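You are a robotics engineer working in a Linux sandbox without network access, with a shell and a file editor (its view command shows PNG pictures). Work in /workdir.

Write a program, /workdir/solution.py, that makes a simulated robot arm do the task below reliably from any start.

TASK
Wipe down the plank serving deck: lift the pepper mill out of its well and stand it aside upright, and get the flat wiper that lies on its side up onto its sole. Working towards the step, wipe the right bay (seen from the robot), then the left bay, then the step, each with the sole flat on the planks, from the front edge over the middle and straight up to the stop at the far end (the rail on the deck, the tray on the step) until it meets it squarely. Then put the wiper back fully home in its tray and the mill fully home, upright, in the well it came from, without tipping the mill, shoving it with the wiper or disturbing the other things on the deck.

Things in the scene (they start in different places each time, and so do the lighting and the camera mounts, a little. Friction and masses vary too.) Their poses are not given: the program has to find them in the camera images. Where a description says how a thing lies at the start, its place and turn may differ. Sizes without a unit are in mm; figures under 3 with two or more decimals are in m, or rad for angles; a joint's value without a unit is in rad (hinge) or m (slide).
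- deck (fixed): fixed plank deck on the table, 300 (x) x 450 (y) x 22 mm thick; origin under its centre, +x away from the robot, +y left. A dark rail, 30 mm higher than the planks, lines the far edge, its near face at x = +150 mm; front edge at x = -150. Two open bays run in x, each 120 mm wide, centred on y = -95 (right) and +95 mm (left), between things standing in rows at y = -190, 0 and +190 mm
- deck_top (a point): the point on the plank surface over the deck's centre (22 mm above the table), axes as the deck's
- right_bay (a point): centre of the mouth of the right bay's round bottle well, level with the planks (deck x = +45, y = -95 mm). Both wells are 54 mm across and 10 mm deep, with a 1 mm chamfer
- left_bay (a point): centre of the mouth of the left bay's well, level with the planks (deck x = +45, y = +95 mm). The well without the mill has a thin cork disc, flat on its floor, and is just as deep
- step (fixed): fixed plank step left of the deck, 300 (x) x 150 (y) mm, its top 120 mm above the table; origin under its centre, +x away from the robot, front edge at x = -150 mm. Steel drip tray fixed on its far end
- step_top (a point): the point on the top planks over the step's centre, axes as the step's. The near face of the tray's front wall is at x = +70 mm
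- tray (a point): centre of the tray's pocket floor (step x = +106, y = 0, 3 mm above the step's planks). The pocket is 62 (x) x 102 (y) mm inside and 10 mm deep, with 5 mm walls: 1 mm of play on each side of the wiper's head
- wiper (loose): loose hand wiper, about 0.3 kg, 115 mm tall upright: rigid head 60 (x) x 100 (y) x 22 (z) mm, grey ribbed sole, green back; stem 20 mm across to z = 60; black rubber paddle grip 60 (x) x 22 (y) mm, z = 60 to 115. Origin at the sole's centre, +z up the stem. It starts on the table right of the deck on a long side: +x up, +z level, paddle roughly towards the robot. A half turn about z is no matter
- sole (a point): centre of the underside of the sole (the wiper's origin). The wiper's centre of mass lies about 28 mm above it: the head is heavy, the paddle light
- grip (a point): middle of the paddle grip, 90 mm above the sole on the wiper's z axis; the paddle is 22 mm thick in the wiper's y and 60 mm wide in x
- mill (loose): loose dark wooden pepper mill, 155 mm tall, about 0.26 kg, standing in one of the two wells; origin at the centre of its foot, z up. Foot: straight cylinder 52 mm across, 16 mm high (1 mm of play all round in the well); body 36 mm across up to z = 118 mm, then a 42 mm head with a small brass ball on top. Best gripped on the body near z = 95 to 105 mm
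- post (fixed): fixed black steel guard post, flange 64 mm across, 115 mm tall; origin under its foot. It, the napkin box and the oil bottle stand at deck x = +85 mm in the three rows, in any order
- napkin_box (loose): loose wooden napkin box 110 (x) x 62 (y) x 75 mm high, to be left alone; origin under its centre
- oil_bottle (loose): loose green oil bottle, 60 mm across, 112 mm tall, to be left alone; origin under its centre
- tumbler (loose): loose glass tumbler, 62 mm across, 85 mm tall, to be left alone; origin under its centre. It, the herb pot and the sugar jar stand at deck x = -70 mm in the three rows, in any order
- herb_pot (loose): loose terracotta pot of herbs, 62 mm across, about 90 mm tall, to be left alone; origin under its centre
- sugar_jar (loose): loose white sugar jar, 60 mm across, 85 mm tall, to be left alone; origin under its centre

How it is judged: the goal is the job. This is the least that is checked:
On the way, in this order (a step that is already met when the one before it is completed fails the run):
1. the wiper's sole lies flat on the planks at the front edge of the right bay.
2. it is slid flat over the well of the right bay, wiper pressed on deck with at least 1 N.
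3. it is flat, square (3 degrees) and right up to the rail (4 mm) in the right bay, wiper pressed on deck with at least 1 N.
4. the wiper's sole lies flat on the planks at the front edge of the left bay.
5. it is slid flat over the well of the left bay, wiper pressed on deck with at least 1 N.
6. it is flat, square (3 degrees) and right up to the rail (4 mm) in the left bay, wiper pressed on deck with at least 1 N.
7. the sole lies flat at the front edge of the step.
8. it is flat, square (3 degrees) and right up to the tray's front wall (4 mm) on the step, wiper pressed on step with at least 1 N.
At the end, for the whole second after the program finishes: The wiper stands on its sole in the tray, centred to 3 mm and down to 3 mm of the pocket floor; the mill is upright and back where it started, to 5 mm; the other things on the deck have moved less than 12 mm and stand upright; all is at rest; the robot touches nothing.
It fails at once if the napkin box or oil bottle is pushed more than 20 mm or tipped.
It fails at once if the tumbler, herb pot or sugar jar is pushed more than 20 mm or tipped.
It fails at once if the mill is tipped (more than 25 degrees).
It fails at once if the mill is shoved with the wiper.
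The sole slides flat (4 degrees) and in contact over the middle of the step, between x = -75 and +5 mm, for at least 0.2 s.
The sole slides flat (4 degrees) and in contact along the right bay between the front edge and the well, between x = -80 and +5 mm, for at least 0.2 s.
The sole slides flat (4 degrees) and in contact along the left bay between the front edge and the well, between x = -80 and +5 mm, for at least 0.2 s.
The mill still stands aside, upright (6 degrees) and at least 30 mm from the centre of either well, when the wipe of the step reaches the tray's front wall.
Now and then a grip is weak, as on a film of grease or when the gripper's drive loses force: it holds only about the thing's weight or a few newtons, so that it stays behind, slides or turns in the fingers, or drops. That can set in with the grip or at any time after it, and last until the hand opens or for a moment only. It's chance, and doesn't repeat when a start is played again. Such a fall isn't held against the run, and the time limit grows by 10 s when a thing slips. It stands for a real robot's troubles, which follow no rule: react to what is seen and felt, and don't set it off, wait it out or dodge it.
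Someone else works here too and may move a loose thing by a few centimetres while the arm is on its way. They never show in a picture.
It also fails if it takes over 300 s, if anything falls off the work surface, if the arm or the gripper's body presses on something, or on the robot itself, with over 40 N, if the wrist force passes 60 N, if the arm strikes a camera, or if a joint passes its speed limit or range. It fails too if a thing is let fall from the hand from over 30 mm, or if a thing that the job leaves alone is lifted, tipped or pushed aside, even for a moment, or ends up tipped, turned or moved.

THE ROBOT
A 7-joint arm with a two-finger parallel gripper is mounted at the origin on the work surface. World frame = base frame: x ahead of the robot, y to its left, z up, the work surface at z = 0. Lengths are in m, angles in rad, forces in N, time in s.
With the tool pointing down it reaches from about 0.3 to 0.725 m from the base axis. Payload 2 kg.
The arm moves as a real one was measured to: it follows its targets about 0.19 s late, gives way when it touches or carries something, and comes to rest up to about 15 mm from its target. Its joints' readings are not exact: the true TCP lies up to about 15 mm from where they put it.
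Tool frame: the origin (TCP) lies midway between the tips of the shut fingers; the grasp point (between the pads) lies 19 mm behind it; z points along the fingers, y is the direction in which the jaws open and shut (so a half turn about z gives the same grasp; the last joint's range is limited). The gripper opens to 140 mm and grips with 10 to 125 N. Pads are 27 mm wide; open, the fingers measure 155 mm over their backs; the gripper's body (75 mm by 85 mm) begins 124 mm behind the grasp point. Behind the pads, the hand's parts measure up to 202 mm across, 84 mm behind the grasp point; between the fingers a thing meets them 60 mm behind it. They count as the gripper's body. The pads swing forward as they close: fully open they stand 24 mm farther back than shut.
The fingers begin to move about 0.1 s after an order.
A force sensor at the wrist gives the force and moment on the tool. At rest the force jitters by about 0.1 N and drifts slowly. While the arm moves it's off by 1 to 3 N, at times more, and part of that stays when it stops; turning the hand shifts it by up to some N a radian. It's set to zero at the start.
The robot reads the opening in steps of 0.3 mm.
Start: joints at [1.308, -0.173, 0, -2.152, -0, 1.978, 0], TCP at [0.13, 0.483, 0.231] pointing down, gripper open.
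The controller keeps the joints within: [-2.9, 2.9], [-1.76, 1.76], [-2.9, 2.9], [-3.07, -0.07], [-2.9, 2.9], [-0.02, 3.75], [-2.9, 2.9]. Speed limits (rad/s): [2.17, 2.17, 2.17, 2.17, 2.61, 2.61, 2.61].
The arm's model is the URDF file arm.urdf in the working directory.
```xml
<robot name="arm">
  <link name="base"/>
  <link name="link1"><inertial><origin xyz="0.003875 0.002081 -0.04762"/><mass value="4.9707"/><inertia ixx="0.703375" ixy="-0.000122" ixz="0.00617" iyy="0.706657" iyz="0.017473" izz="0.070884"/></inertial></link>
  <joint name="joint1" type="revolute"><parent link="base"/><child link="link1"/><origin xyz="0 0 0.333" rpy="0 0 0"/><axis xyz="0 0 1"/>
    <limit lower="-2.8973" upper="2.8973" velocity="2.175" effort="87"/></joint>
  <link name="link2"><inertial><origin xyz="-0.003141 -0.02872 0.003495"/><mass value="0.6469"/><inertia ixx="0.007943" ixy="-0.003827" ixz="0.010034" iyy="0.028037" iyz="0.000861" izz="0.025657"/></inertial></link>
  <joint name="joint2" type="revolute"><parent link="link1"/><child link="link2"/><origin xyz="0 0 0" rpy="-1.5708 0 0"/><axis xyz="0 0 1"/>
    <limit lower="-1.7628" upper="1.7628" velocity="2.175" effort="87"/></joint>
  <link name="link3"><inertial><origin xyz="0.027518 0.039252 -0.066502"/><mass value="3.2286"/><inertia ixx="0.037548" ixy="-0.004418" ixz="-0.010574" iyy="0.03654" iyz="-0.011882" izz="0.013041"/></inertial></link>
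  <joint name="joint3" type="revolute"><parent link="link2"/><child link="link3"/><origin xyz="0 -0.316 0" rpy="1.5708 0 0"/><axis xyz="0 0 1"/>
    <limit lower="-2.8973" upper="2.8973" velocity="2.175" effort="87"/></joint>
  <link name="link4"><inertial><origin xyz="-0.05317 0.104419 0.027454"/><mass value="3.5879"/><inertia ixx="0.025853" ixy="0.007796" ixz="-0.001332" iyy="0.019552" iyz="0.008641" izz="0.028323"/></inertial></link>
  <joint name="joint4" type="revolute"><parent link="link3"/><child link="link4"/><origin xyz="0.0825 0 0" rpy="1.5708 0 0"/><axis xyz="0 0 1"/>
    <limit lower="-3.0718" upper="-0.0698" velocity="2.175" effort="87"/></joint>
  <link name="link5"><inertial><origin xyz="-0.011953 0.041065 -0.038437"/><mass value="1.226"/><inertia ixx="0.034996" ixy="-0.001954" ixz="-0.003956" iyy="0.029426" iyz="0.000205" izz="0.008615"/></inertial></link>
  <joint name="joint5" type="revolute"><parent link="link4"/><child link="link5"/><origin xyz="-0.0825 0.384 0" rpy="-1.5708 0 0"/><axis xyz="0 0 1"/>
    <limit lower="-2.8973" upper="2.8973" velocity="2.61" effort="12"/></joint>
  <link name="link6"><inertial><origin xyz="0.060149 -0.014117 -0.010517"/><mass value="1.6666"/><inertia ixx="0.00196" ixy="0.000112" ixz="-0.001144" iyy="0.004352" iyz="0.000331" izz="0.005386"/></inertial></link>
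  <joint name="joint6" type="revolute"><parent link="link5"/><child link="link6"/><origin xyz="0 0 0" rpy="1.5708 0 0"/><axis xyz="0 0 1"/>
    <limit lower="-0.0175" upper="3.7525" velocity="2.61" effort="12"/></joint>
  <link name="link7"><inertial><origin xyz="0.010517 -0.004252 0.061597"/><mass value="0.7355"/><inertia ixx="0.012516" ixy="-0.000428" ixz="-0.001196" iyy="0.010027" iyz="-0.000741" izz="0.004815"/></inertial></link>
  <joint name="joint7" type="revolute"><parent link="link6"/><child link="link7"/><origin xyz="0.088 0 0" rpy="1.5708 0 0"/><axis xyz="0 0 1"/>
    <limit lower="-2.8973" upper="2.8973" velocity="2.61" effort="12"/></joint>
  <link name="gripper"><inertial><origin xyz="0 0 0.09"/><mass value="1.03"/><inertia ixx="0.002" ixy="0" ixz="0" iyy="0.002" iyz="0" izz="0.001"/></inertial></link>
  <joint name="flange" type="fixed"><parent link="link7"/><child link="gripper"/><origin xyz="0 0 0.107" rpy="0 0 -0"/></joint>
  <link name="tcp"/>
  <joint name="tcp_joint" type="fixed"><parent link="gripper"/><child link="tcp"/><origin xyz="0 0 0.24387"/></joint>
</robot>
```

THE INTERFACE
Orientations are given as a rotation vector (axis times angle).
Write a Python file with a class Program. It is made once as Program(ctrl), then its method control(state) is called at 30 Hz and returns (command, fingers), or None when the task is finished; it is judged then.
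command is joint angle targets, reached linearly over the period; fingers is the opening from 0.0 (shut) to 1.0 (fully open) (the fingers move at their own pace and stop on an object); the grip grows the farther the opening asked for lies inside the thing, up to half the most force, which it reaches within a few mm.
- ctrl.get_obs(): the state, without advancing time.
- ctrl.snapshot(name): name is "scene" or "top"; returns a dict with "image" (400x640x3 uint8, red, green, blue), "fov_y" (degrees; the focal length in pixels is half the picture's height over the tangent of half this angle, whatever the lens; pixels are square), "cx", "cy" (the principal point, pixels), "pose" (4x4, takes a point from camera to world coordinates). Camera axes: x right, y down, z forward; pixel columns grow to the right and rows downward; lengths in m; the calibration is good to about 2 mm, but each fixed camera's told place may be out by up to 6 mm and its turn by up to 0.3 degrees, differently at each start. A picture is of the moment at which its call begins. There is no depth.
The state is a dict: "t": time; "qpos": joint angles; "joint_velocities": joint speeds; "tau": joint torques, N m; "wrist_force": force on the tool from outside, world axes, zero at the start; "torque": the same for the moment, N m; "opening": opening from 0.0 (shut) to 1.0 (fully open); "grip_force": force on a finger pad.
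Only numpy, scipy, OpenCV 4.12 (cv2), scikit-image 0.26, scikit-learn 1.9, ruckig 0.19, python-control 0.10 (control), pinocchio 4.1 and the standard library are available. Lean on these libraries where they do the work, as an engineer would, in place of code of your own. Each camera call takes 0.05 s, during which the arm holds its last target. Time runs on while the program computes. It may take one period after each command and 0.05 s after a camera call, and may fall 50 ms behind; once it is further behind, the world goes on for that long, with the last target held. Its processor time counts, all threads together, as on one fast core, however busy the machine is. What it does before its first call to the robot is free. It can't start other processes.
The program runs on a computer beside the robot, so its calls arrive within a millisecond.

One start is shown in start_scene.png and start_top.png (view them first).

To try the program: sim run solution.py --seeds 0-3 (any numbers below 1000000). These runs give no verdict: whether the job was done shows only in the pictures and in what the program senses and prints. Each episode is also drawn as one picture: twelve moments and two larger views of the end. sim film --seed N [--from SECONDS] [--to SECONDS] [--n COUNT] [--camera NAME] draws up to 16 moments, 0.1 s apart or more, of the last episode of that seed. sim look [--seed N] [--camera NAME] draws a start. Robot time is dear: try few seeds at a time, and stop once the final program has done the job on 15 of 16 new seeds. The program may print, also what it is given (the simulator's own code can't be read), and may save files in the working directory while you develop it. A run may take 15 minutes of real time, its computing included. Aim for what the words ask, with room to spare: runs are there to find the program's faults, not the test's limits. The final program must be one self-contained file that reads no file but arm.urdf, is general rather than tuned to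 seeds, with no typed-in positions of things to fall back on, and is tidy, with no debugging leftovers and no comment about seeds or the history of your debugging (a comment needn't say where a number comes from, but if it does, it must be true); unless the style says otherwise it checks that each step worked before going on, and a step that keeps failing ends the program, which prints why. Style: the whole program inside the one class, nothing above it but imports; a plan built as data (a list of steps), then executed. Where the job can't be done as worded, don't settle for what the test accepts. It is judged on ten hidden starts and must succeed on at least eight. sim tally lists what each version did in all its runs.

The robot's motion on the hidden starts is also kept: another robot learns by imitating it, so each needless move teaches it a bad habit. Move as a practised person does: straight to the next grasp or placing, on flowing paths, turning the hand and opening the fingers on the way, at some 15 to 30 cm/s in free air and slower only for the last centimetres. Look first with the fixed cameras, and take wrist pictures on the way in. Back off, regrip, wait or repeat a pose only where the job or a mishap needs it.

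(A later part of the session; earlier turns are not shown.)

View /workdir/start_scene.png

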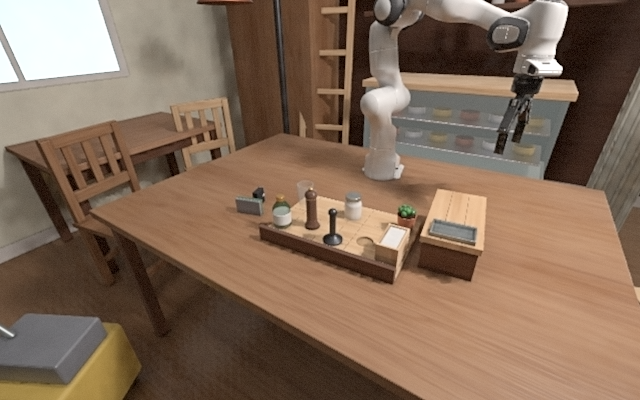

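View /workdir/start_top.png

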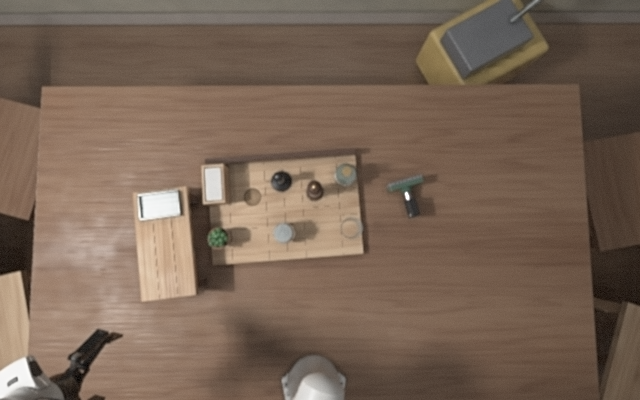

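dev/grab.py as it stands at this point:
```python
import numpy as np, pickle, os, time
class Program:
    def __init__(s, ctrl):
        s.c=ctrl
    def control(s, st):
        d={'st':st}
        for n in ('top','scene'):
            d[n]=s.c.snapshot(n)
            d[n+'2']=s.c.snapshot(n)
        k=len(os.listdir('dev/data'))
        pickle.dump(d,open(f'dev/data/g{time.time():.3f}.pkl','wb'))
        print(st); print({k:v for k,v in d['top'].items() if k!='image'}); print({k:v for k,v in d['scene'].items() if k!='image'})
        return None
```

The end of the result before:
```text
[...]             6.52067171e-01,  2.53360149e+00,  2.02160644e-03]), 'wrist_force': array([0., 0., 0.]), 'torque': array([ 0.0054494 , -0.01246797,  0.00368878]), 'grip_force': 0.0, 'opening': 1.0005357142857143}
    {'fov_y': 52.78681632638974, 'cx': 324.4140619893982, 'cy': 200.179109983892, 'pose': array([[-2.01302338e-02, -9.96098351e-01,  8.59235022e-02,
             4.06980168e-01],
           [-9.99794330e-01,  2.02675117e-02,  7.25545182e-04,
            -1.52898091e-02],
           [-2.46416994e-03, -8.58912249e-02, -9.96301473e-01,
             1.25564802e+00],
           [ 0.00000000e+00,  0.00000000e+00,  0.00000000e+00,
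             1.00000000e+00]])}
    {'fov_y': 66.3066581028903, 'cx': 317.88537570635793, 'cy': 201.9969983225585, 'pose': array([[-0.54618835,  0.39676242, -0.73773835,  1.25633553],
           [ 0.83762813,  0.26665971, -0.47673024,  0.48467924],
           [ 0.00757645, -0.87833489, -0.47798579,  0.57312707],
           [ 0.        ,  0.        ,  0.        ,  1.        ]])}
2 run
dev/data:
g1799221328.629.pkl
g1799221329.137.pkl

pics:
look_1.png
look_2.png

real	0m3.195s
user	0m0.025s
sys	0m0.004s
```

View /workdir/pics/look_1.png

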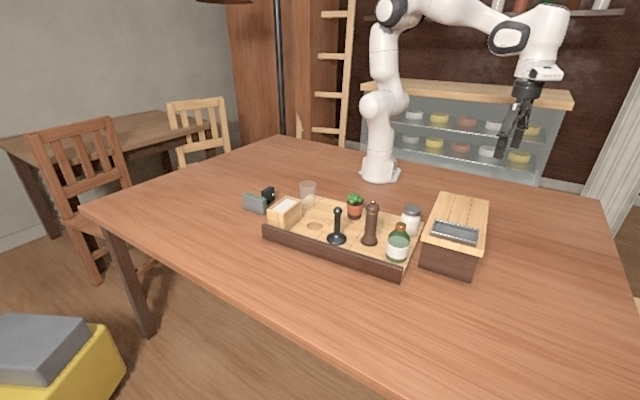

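```bash
cd /workdir; sim run dev/grab.py --seeds 2-23 | grep -c ran; cd dev/data; i=0; for f in $(ls g*.pkl|sort); do mv $f s$i.pkl; i=$((i+1)); done; cd ..; python -c "
import pickle,cv2,numpy as np
T=[];S=[]
for i in range(24):
    d=pickle.load(open(f'data/s{i}.pkl','rb'))
    T.append(d['top']['image'][90:340,90:490,::-1]);S.append(d['scene']['image'][140:320,190:550,::-1])
    print(i,d['top']['pose'][:3,3].round(3),d['scene']['pose'][:3,3].round(3),d['top']['fov_y'],d['top']['cx'],np.std(d['top']['image'].astype(float)-d['top2']['image']))
cv2.imwrite('/tmp/a.png',np.vstack([np.hstack(T[r*4:r*4+4]) for r in range(6)]))
cv2.imwrite('/tmp/b.png',np.vstack([np.hstack(S[r*4:r*4+4]) for r in range(6)]))
"
```

View /tmp/a.png

View /tmp/b.png

```text
22
0 [ 0.407 -0.015  1.256] [1.256 0.485 0.573] 52.78681632638974 324.4140619893982 2.549864478530469
1 [ 0.424 -0.026  1.235] [1.254 0.506 0.612] 52.78681632638974 324.4140619893982 2.5780125782727747
2 [0.418 0.002 1.261] [1.273 0.512 0.597] 52.78681632638974 324.4140619893982 2.8047267109314995
3 [ 0.431 -0.015  1.262] [1.272 0.497 0.599] 52.78681632638974 324.4140619893982 2.6208395574159202
4 [ 0.417 -0.003  1.247] [1.26  0.494 0.597] 52.78681632638974 324.4140619893982 2.7211272978587515
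5 [ 0.408 -0.028  1.259] [1.27  0.522 0.598] 52.78681632638974 324.4140619893982 2.6222317375081943
6 [ 0.444 -0.029  1.249] [1.255 0.5   0.604] 52.78681632638974 324.4140619893982 2.771416839393443
7 [ 0.404 -0.025  1.24 ] [1.248 0.489 0.572] 52.78681632638974 324.4140619893982 2.6249791757554872
8 [ 0.417 -0.016  1.26 ] [1.261 0.513 0.584] 52.78681632638974 324.4140619893982 2.619140991910745
9 [ 0.439 -0.007  1.252] [1.287 0.505 0.572] 52.78681632638974 324.4140619893982 2.8102053855679747
10 [ 0.444 -0.025  1.266] [1.257 0.511 0.596] 52.78681632638974 324.4140619893982 2.773380023120373
11 [ 0.414 -0.023  1.266] [1.248 0.523 0.597] 52.78681632638974 324.4140619893982 2.5518783212178855
12 [ 0.427 -0.009  1.249] [1.26  0.512 0.607] 52.78681632638974 324.4140619893982 2.570028537505712
13 [ 0.441 -0.018  1.262] [1.278 0.507 0.601] 52.78681632638974 324.4140619893982 2.6930779313054933
14 [ 0.438 -0.016  1.253] [1.272 0.496 0.591] 52.78681632638974 324.4140619893982 2.741891366943749
15 [ 0.418 -0.038  1.258] [1.278 0.503 0.584] 52.78681632638974 324.4140619893982 2.583536441569016
16 [ 0.414 -0.011  1.261] [1.256 0.481 0.583] 52.78681632638974 324.4140619893982 2.5445552861235967
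17 [ 0.445 -0.004  1.246] [1.266 0.491 0.597] 52.78681632638974 324.4140619893982 2.6160347896716316
18 [ 0.428 -0.033  1.259] [1.266 0.51  0.577] 52.78681632638974 324.4140619893982 2.6810336716690033
19 [0.439 0.002 1.262] [1.266 0.491 0.613] 52.78681632638974 324.4140619893982 2.7324574713745284
20 [ 0.441 -0.023  1.255] [1.282 0.5   0.587] 52.78681632638974 324.4140619893982 2.7656342092666697
21 [4.390e-01 1.000e-03 1.246e+00] [1.255 0.486 0.612] 52.78681632638974 324.4140619893982 2.717656405152199
22 [ 0.411 -0.028  1.233] [1.266 0.522 0.605] 52.78681632638974 324.4140619893982 2.581528179803908
23 [ 0.43  -0.012  1.269] [1.26  0.51  0.588] 52.78681632638974 324.4140619893982 2.6634203638669556
```

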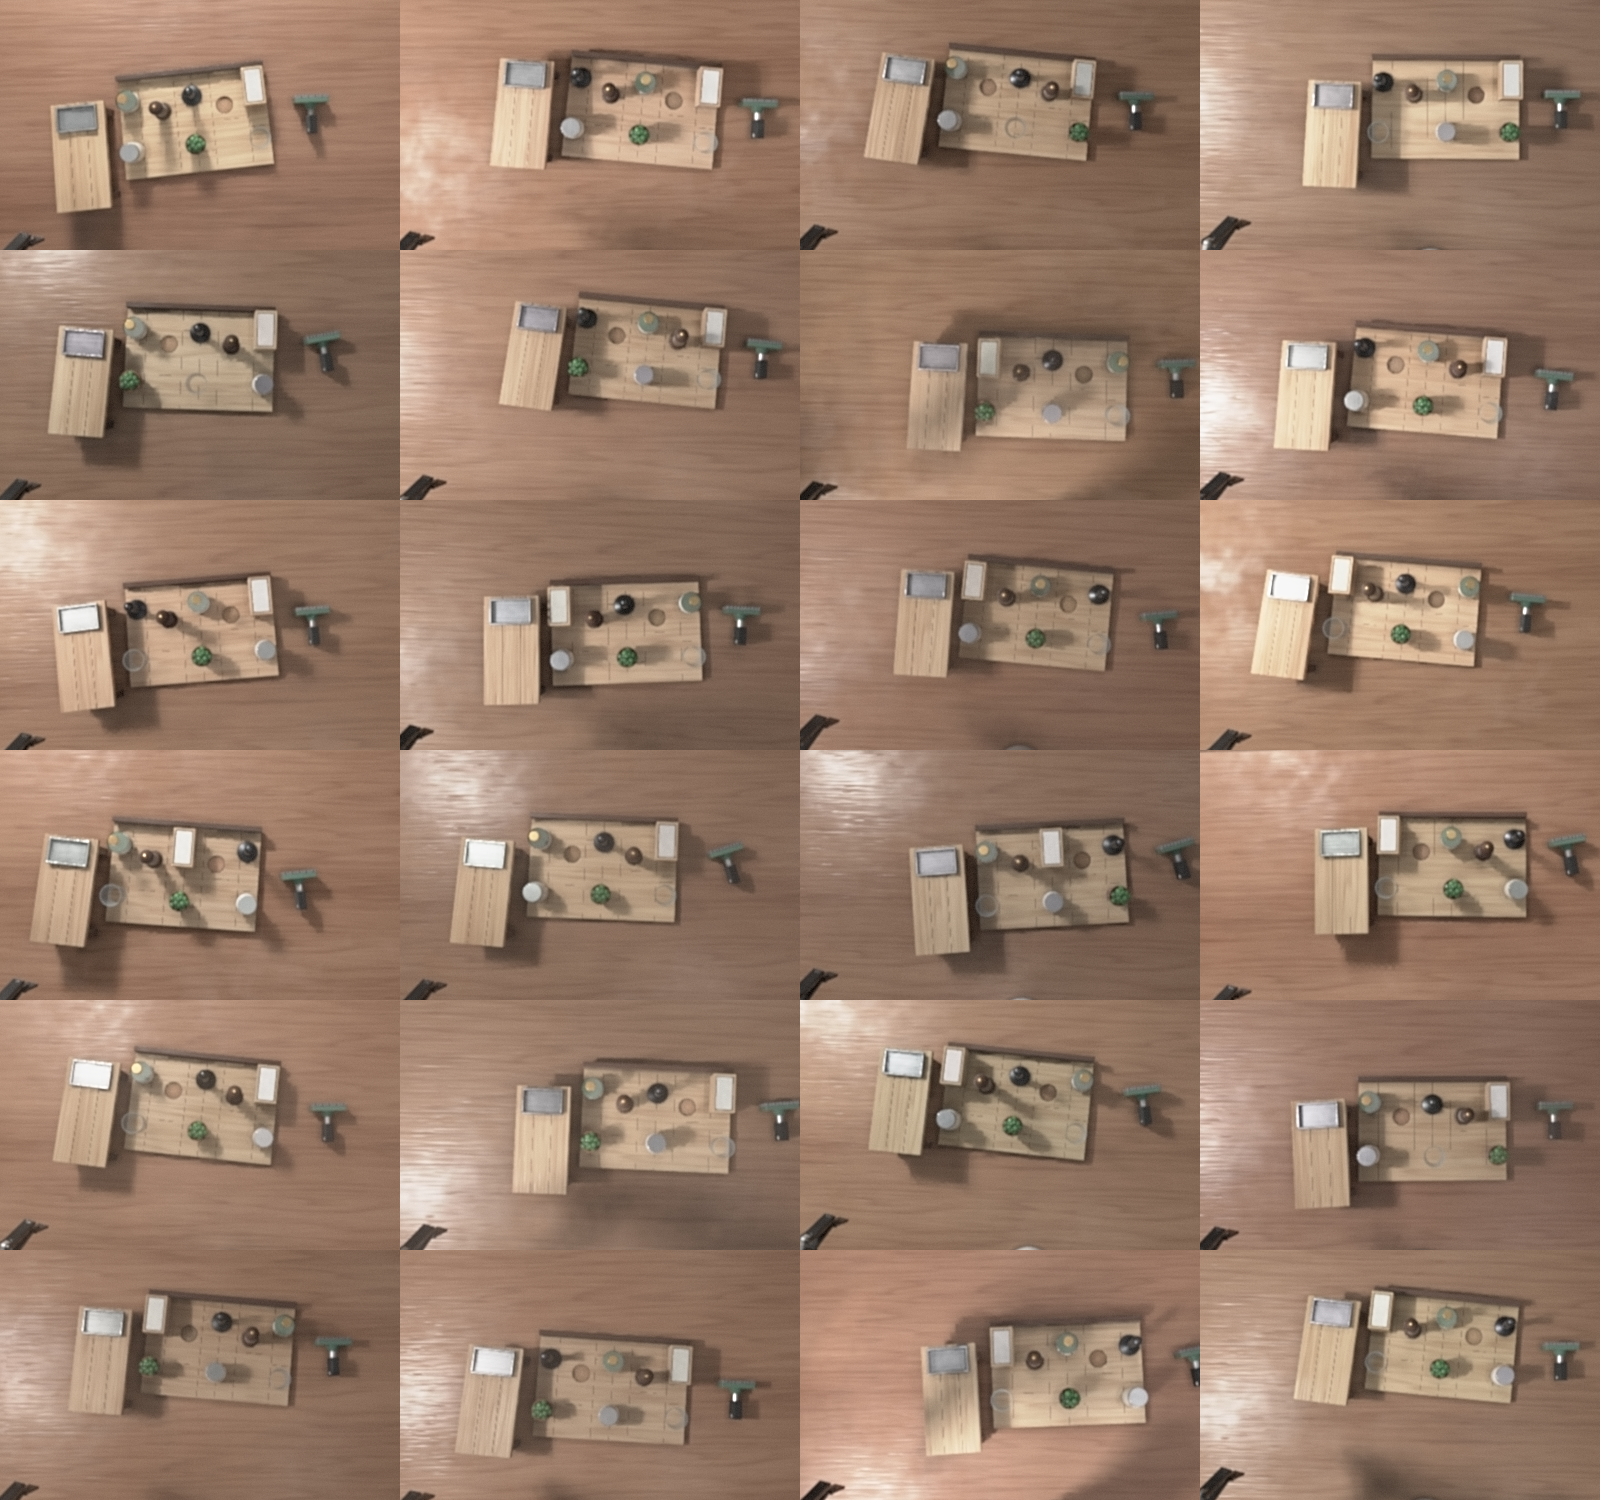

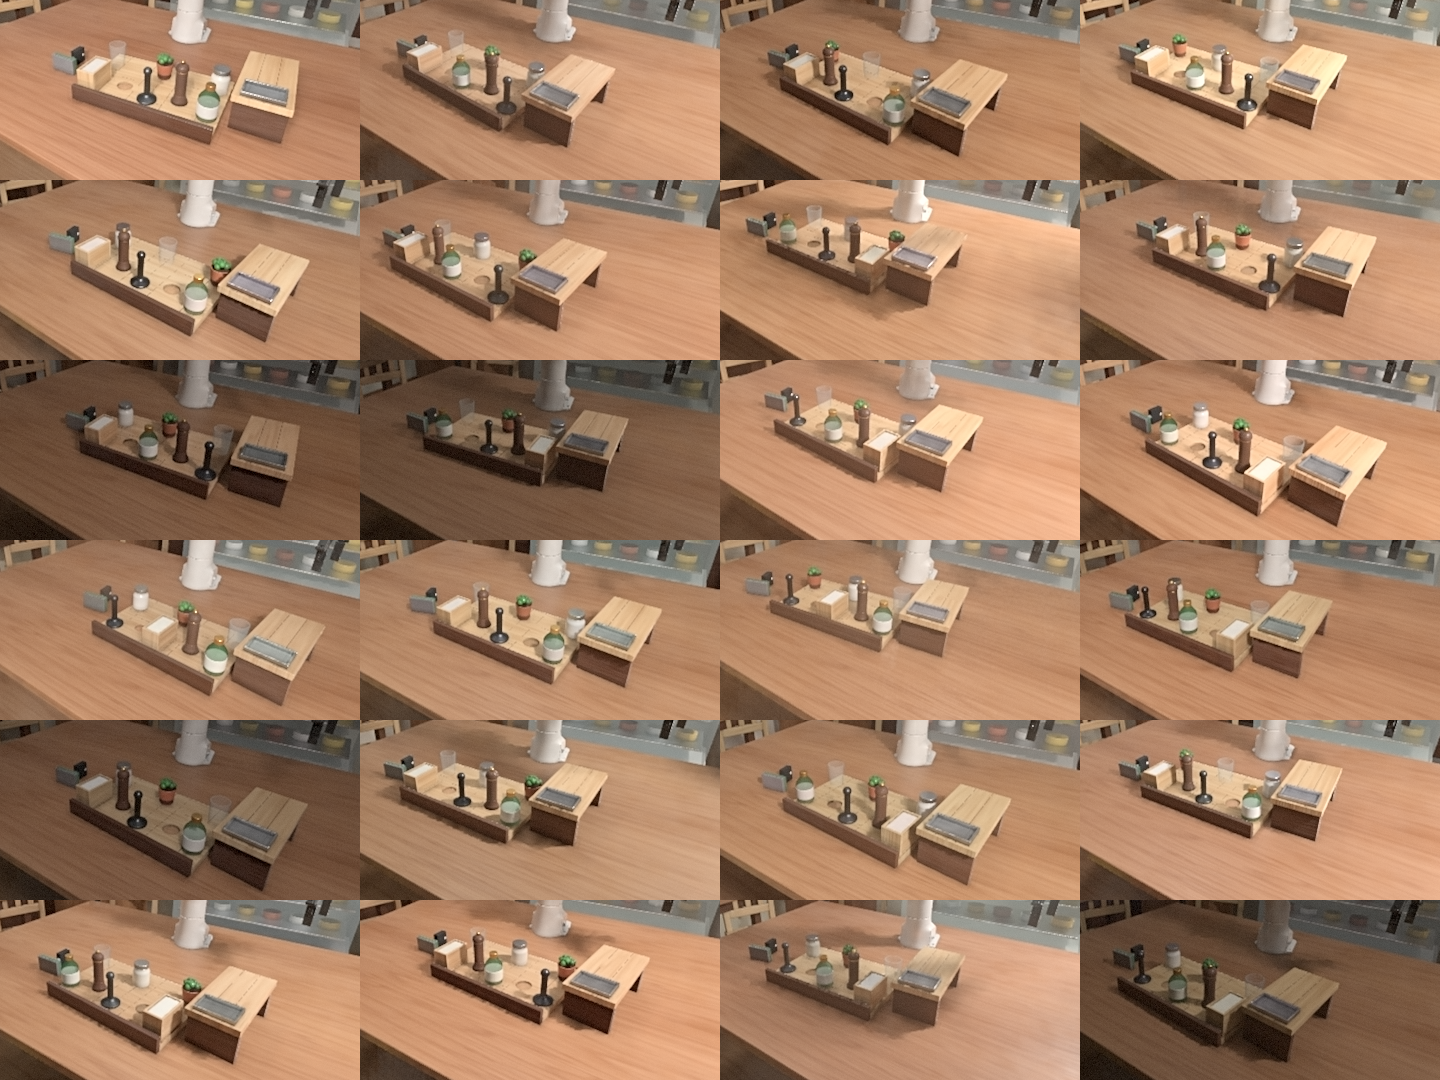

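```bash
cd /workdir/dev; cat > t1.py <<'E'
import pickle,cv2,numpy as np
T=[];S=[]
for i in [1,4,6,7,9,13,16,22]:
    d=pickle.load(open(f'data/s{i}.pkl','rb'))
    for n,L,sl in (('top',T,np.s_[90:340,110:510]),('scene',S,np.s_[100:350,170:570])):
        im=cv2.GaussianBlur(d[n]['image'].astype(np.float32),(0,0),0.8)[sl]+1
        l=np.log(im)
        f=(l[...,1]-0.6*l[...,0]-0.4*l[...,2])
        L.append(np.clip(128+f*1200,0,255).astype(np.uint8))
cv2.imwrite('/tmp/a.png',np.vstack([np.hstack(T[:4]),np.hstack(T[4:]),np.hstack(S[:4]),np.hstack(S[4:])]))
d=pickle.load(open(f'data/s11.pkl','rb'))
cv2.imwrite('/tmp/b.png',np.vstack([cv2.resize(d[n]['image'][...,::-1],None,fx=2.2,fy=2.2,interpolation=cv2.INTER_CUBIC) for n in('top','scene')]))
E
python t1.py
```

View /tmp/a.png

View /tmp/b.png

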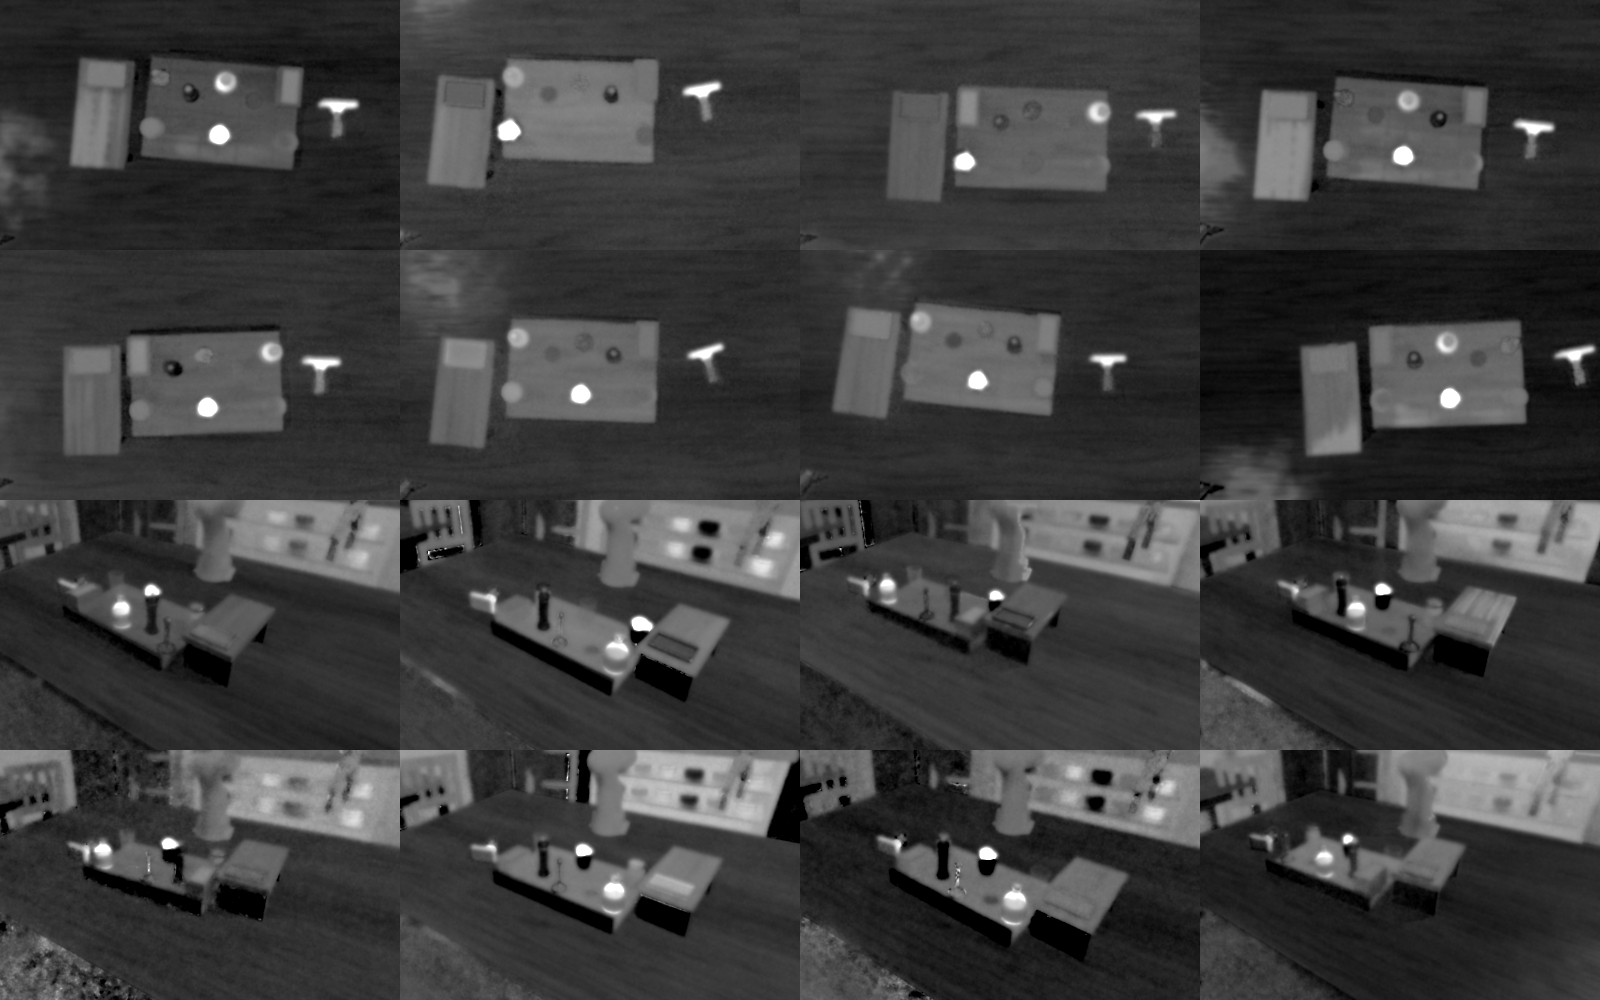

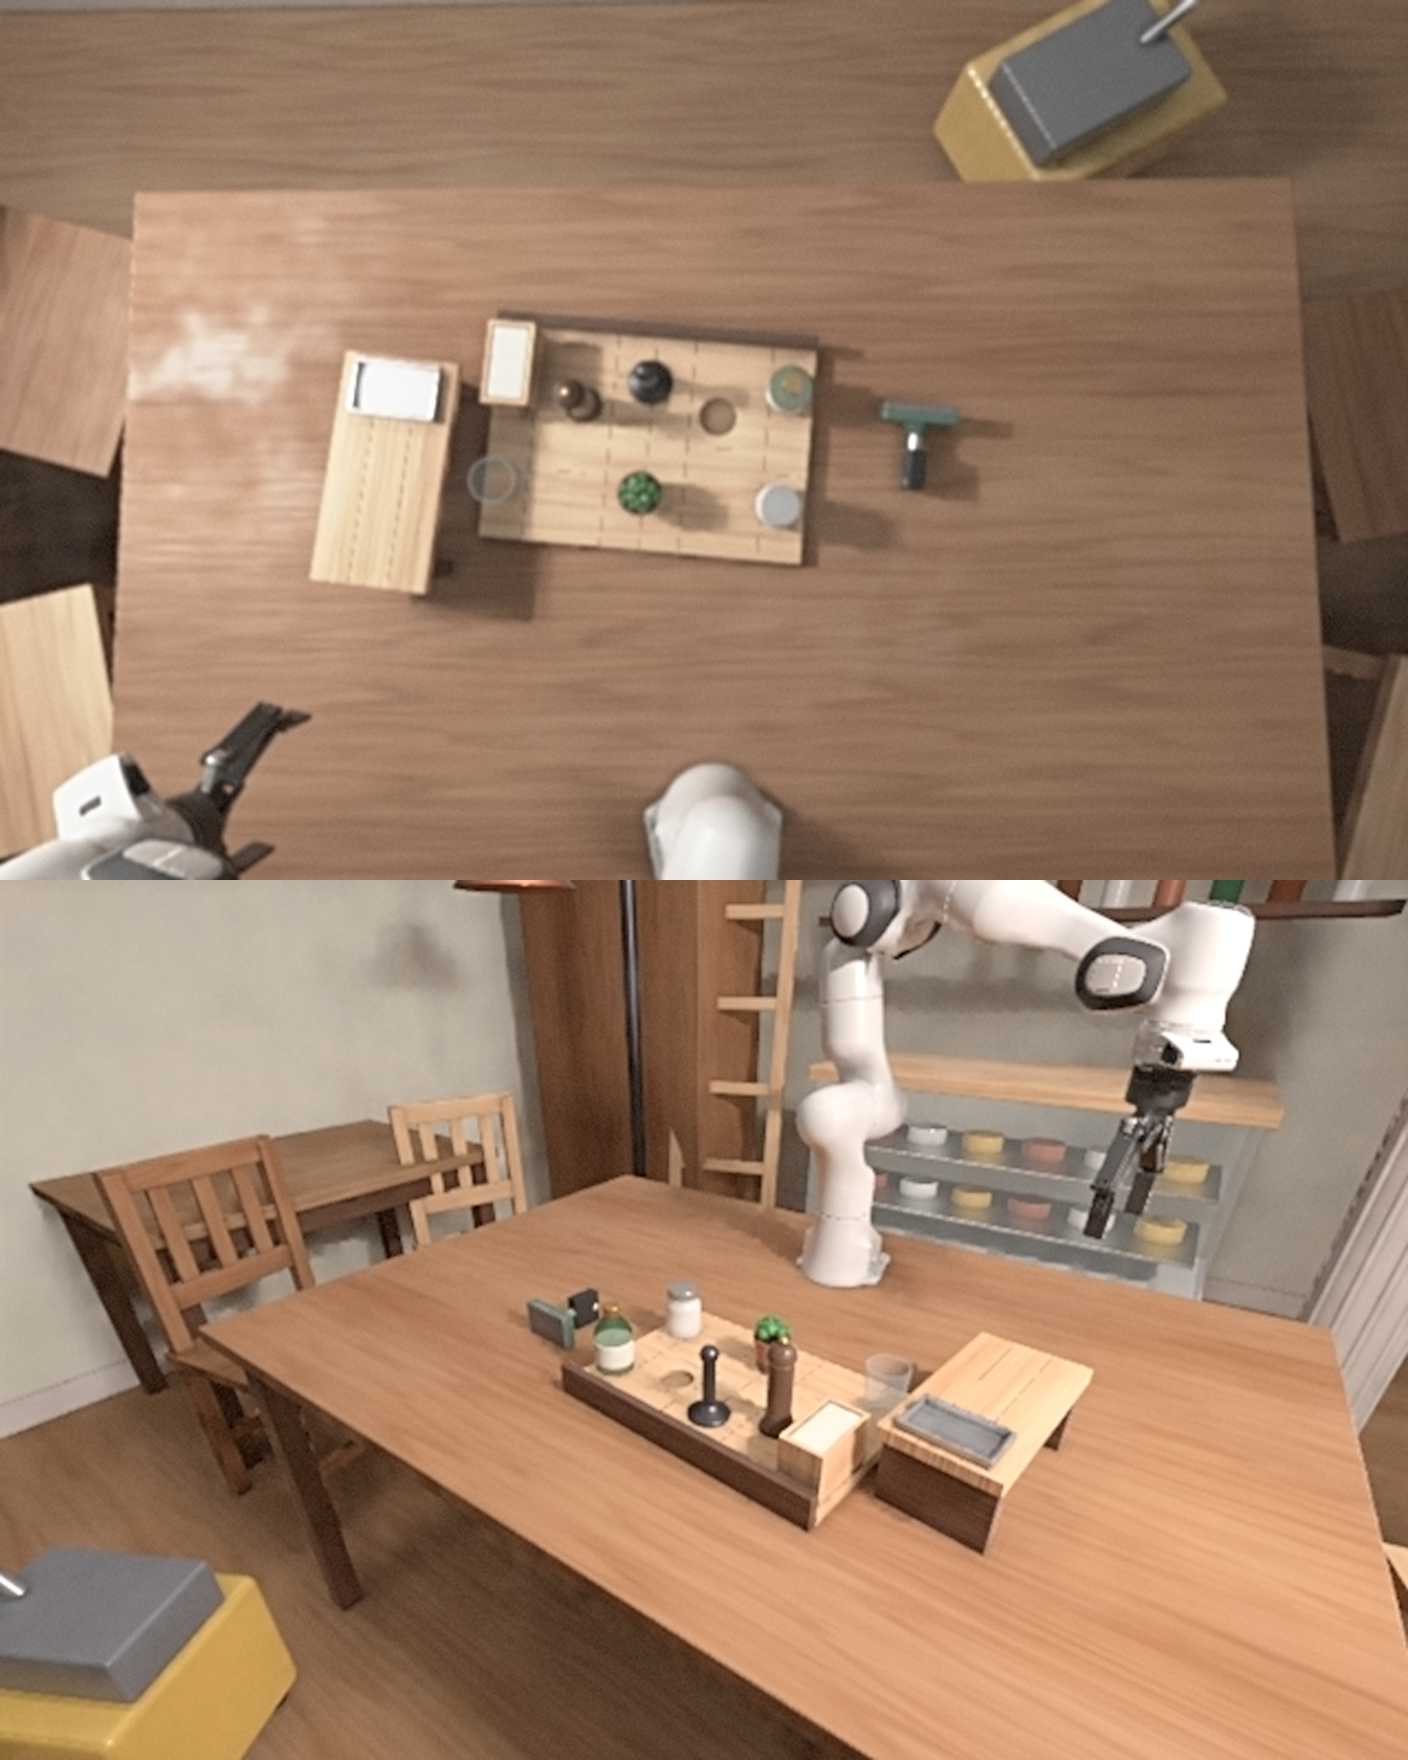

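```bash
cd /workdir/dev; cat > vis.py <<'E'
import pickle,cv2,numpy as np,time
from scipy.spatial.transform import Rotation as Rot
from scipy.optimize import least_squares
from scipy.ndimage import map_coordinates
def pose(x,y,z,yaw=0):
    T=np.eye(4);T[:3,:3]=Rot.from_euler('z',yaw).as_matrix();T[:3,3]=x,y,z;return T
def app(T,P): return np.asarray(P)@T[:3,:3].T+T[:3,3]
def proj(s,P,T=None):
    T=s['pose'] if T is None else T
    c=(np.asarray(P)-T[:3,3])@T[:3,:3]
    f=200/np.tan(np.radians(s['fov_y'])/2)
    return c[...,:2]/c[...,2:]*f+[s['cx'],s['cy']]
def chroma(im):
    l=np.log(cv2.GaussianBlur(im.astype(np.float32),(0,0),0.8)+1)
    return l[...,1]-0.6*l[...,0]-0.4*l[...,2]
def ortho(s,img,z,res=0.004):
    xs=np.arange(0.1,0.9,res);ys=np.arange(-0.7,0.7,res)
    G=np.stack([*np.meshgrid(xs,ys,indexing='ij'),np.full((len(xs),len(ys)),z)],-1)
    uv=proj(s,G).astype(np.float32)
    return cv2.remap(img,uv[...,0],uv[...,1],cv2.INTER_LINEAR,borderMode=cv2.BORDER_REPLICATE),xs,ys
def find_rect(s,size,z,res=0.004):
    c=chroma(s['image']);c=np.clip(c-np.median(c[100:330,100:540]),0,0.035)
    o,xs,ys=ortho(s,c,z,res)
    n=int(np.hypot(*size)/2/res)+6
    g=np.stack(np.meshgrid(*[np.arange(-n,n+1)*res]*2,indexing='ij'),-1)
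    best=(-1,)
    for yaw in np.radians(np.arange(-20,20.1,2)):
        l=g@pose(0,0,0,yaw)[:2,:2]
        d=(np.abs(l)-np.array(size)/2).max(-1)
        k=(-np.sign(d)*(np.abs(d)<0.014)).astype(np.float32)
        k[k>0]/=(k>0).sum();k[k<0]/=(k<0).sum()
        r=cv2.filter2D(o,-1,k)
        i,j=np.unravel_index(r.argmax(),r.shape)
        if r[i,j]>best[0]: best=(r[i,j],xs[i],ys[j],yaw)
    return best
if __name__=='__main__':
  for i in range(24):
    d=pickle.load(open(f'data/s{i}.pkl','rb'));s=d['top']
    t=time.time()
    a=find_rect(s,(.3,.45),.022);b=find_rect(s,(.3,.15),.12)
    c=chroma(s['image']);c-=np.median(c[100:330,100:540])
    o,xs,ys=ortho(s,c,.06,.002)
    m=(o>0.15)&(ys[None]<a[2]-.26)&(xs[:,None]<.75)
    P=np.c_[xs[np.nonzero(m)[0]],ys[np.nonzero(m)[1]]]
    w,v=np.linalg.eigh(np.cov(P.T));v=v[:,0]*np.sign(v[0,0])
    print(i,np.round(a[:3],3),np.degrees(a[3]).round(),np.round(b[:3],3),np.degrees(b[3]).round(),P.mean(0).round(3),np.degrees(np.arctan2(v[1],v[0])).round(),round(time.time()-t,2))
E
python vis.py; python -c "
import pickle,cv2,numpy as np
A=[]
for i in (0,3,11,15):
    d=pickle.load(open(f'data/s{i}.pkl','rb'))
    import vis
    b=vis.find_rect(d['top'],(.3,.15),.12);a=vis.find_rect(d['top'],(.3,.45),.022)
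    r=[]
    for n in ('top','scene'):
      for p in ([b[1]+.1,b[2],.12],[a[1]+.02,a[2]-.35,.03]):
        u,v=vis.proj(d[n],p).astype(int)
        r.append(cv2.resize(d[n]['image'][v-32:v+32,u-40:u+40,::-1],None,fx=5,fy=5,interpolation=cv2.INTER_CUBIC))
    A.append(np.hstack(r))
cv2.imwrite('/tmp/a.png',np.vstack(A))
"
```

View /tmp/a.png

```text
0 [0.016 0.472 0.108] 4.0 [0.02  0.384 0.416] 4.0 [ 0.532 -0.241] 3.0 0.19
1 [ 0.022  0.512 -0.052] -6.0 [0.026 0.504 0.284] -4.0 [ 0.526 -0.393] 1.0 0.18
2 [0.022 0.536 0.024] -6.0 [0.026 0.512 0.352] -8.0 [ 0.557 -0.332] 5.0 0.18
3 [ 0.022  0.5   -0.036] 2.0 [0.023 0.416 0.288] -2.0 [ 0.541 -0.38 ] 2.0 0.17
4 [0.021 0.508 0.08 ] -2.0 [0.023 0.444 0.404] -6.0 [ 0.558 -0.287] 11.0 0.17
5 [ 0.023  0.544 -0.044] -4.0 [0.025 0.52  0.28 ] -8.0 [ 0.561 -0.393] -3.0 0.17
6 [ 0.02   0.436 -0.084] -2.0 [0.022 0.408 0.24 ] -2.0 [ 0.502 -0.446] -3.0 0.17
7 [0.023 0.444 0.02 ] -2.0 [0.022 0.396 0.352] -2.0 [ 0.468 -0.356] -3.0 0.17
8 [0.021 0.46  0.084] 4.0 [0.024 0.4   0.408] 6.0 [ 0.505 -0.252] 5.0 0.18
9 [ 0.023  0.44  -0.012] 4.0 [0.025 0.388 0.304] 2.0 [ 0.509 -0.357] 1.0 0.17
10 [ 0.019  0.472 -0.04 ] -4.0 [0.021 0.444 0.28 ] -2.0 [ 0.475 -0.408] 10.0 0.17
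11 [0.022 0.512 0.084] -6.0 [0.024 0.468 0.424] -8.0 [ 0.536 -0.287] -3.0 0.17
12 [0.022 0.464 0.128] -4.0 [0.024 0.424 0.448] -6.0 [ 0.464 -0.215] 8.0 0.17
13 [0.02  0.484 0.08 ] -2.0 [0.02  0.424 0.416] -6.0 [ 0.53  -0.288] 18.0 0.17
14 [ 0.023  0.44  -0.076] 4.0 [0.024 0.368 0.24 ] 6.0 [ 0.534 -0.443] 20.0 0.17
15 [ 0.021  0.504 -0.064] -2.0 [0.021 0.464 0.252] -2.0 [ 0.564 -0.406] 11.0 0.17
16 [0.019 0.508 0.096] -4.0 [0.019 0.484 0.416] -6.0 [ 0.506 -0.282] 4.0 0.17
17 [ 0.02   0.468 -0.06 ] -2.0 [0.023 0.408 0.26 ] -2.0 [ 0.507 -0.424] 7.0 0.17
18 [0.022 0.512 0.052] -6.0 [0.02  0.508 0.372] -4.0 [ 0.55  -0.324] 10.0 0.17
19 [ 0.018  0.436 -0.028] 2.0 [0.024 0.376 0.28 ] 4.0 [ 0.501 -0.398] 5.0 0.17
20 [0.02  0.552 0.024] -4.0 [0.023 0.516 0.352] -4.0 [ 0.572 -0.324] 3.0 0.17
21 [0.021 0.44  0.036] -4.0 [0.02  0.42  0.368] -8.0 [ 0.441 -0.336] -2.0 0.17
22 [ 0.018  0.464 -0.104] 2.0 [0.02 0.4  0.22] 4.0 [ 0.52  -0.478] 15.0 0.17
23 [ 0.02   0.536 -0.048] -4.0 [0.022 0.516 0.284] -6.0 [ 0.536 -0.406] 3.0 0.17
```

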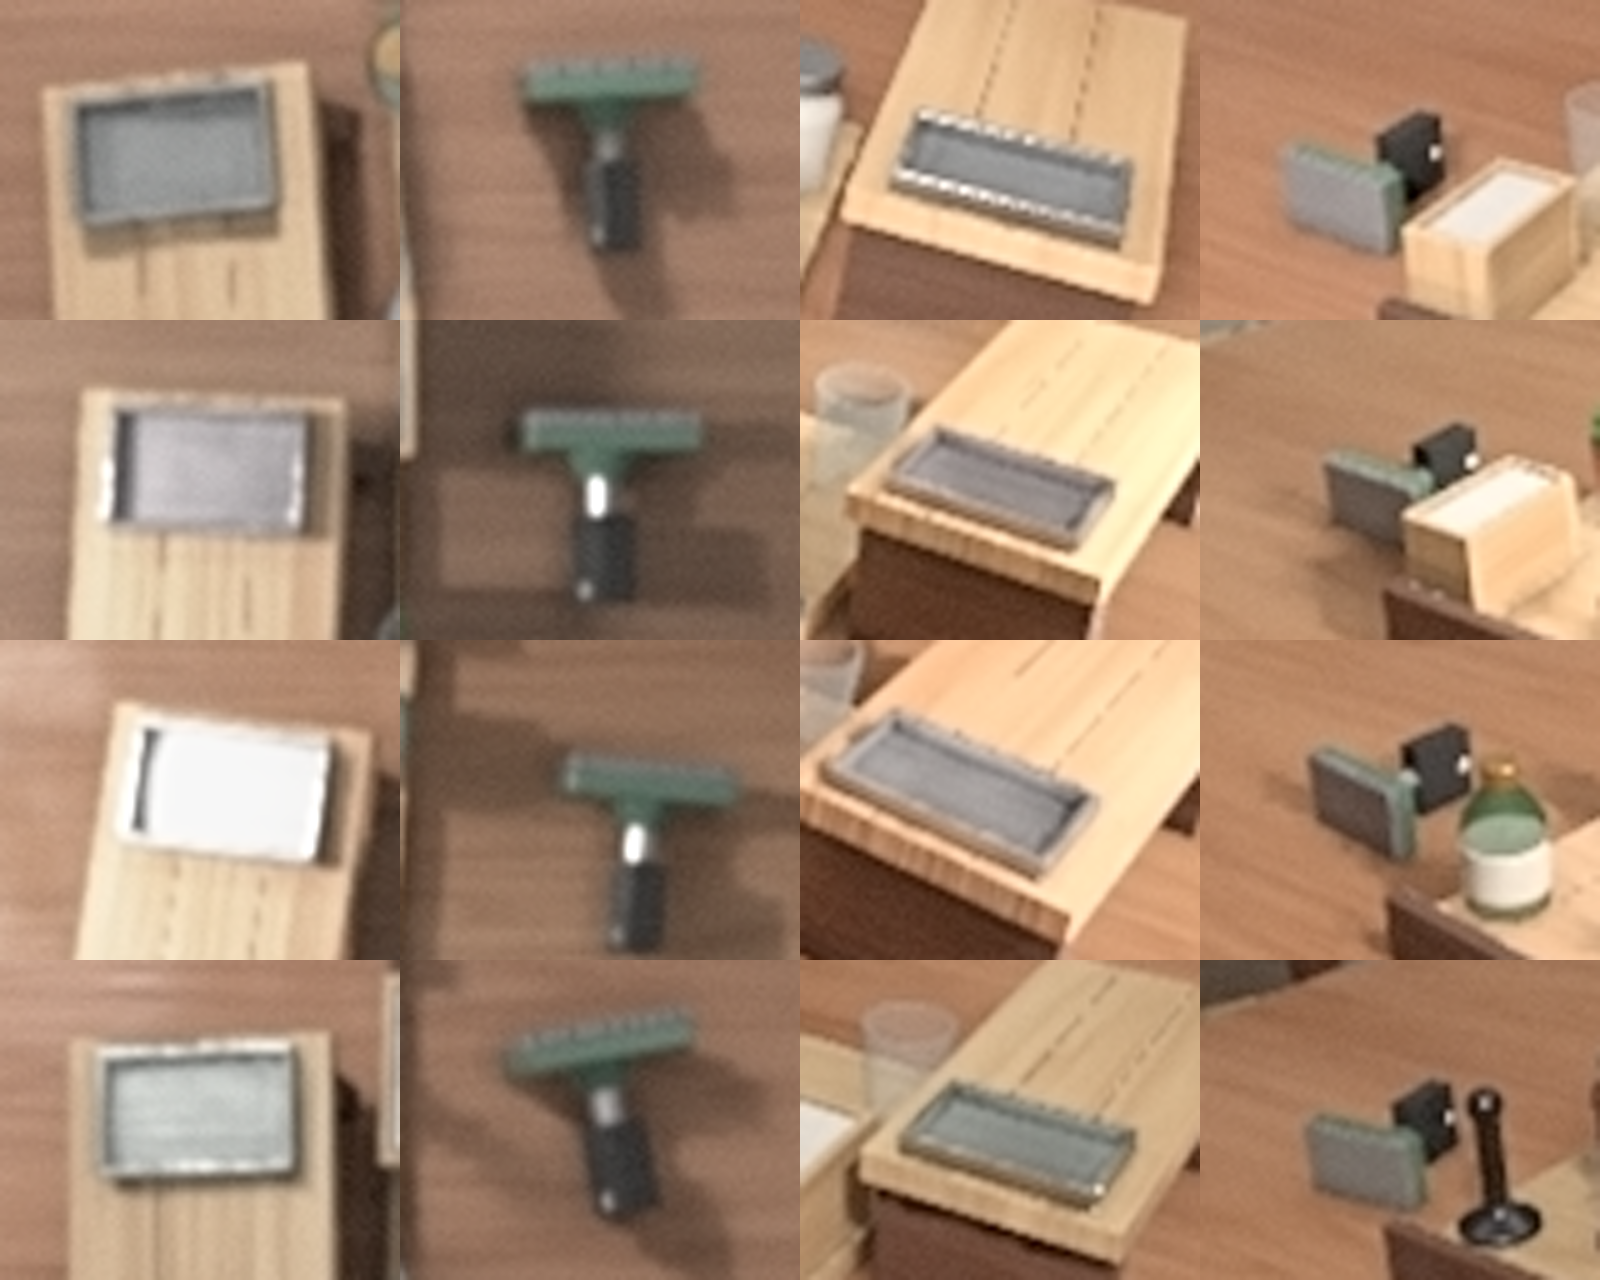

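```bash
cd /workdir/dev; cat > kin.py <<'E'
import numpy as np, pinocchio as pin
M=pin.buildModelFromUrdf('/workdir/arm.urdf');D=M.createData();F=M.getFrameId('tcp')
def fk(q):
    pin.framesForwardKinematics(M,D,np.asarray(q,float));return D.oMf[F].homogeneous.copy()
def jac(q): return pin.computeFrameJacobian(M,D,np.asarray(q,float),F,pin.LOCAL_WORLD_ALIGNED).copy()
def ik(T,q,n=30):
    q=np.array(q,float)
    for _ in range(n):
        C=fk(q);e=np.r_[T[:3,3]-C[:3,3],pin.log3(T[:3,:3]@C[:3,:3].T)];J=jac(q)
        P=J.T@np.linalg.inv(J@J.T+1e-4*np.eye(6))
        z=np.zeros(7);z[2]=-.1*q[2]
        q=q+P@e*min(1,.3/(np.abs(P@e).max()+1e-9))+(np.eye(7)-np.linalg.pinv(J)@J)@z
    return q
def down(x,y,z,yaw=0,tilt=0):
    T=np.eye(4);T[:3,:3]=pin.exp3(np.array([0,0,yaw]))@pin.exp3(np.array([0,-tilt,0.]))@np.diag([1.,-1,-1]);T[:3,3]=x,y,z;return T
E
cat > idrun.py <<'E'
import numpy as np, pickle, time, pinocchio as pin
E
cat kin.py | sed 's#/workdir/##' >> idrun.py; cat >> idrun.py <<'E'
class Program:
    def __init__(s, ctrl):
        s.c=ctrl;s.log=[];s.pics=[];s.g=s.run();s.f=1.0
    def control(s, st):
        s.st=st
        try: next(s.g)
        except StopIteration:
            pickle.dump((s.log,s.pics),open(f'dev/id_{time.time():.0f}.pkl','wb'));return None
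        s.log.append((st,s.q.copy(),s.f));return s.q,s.f
    def snap(s):
        for n in('top','scene'):
            o=s.c.get_obs();s.pics.append((n,o,s.c.snapshot(n)))
    def go(s,T,dur,wait=.8,snap=True):
        q0=s.q.copy();q1=ik(T,q0);t0=s.st['t']
        while s.st['t']-t0<dur+wait:
            u=min(1,(s.st['t']-t0+1/30)/dur);s.q=q0+(q1-q0)*u**3*(10-15*u+6*u*u);yield
        if snap:s.snap()
    def run(s):
        s.q=s.st['qpos'].copy();s.snap();yield
        for p,d in (((.35,.42,.22),1.5),((.45,.28,.22),1.2),((.55,.12,.22),1.2),((.55,-.1,.22),1.2),((.4,-.1,.22),1.),((.45,-.35,.15),1.5)):
            yield from s.go(down(*p),d)
        s.f=.5
        yield from s.go(down(.3,-.4,.1),1.2)
        s.f=0.
        yield from s.go(down(.3,-.4,.04),1.)
        z=.04;f0=s.st['wrist_force'].copy()
        while s.st['wrist_force'][2]-f0[2]<15 and z>-.04:
            z-=.0005;s.q=ik(down(.3,-.4,z),s.q,2);yield
        for i in range(20):yield
        s.snap()
        for i in range(60):
            z+=.0007;s.q=ik(down(.3,-.4,z),s.q,2);yield
        yield from s.go(down(.3,-.4,.06),.6,snap=False)
        for ax in range(2):
          for i in range(90):
            p=np.array([.3,-.4,.06]);p[ax]+=.015*(1-abs(i-44.5)/45);s.q=ik(down(*p),s.q,2);yield
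E
cd ..; sim run dev/idrun.py --seeds 0; ls dev pics
```

```text
seed 0: ran (31.6 s)
  peaks (forces smoothed over 0.04 s; joint_speed as a share of its limit): {'wrist_N': 17.25, 'joint_speed': 0.39}
seed 0 drawn, picture: /workdir/pics/film_25_0.png
1 run
dev:
data
grab.py
id_1799221559.pkl
idrun.py
kin.py
t1.py
vis.py

pics:
film_25_0.png
look_1.png
look_2.png
```

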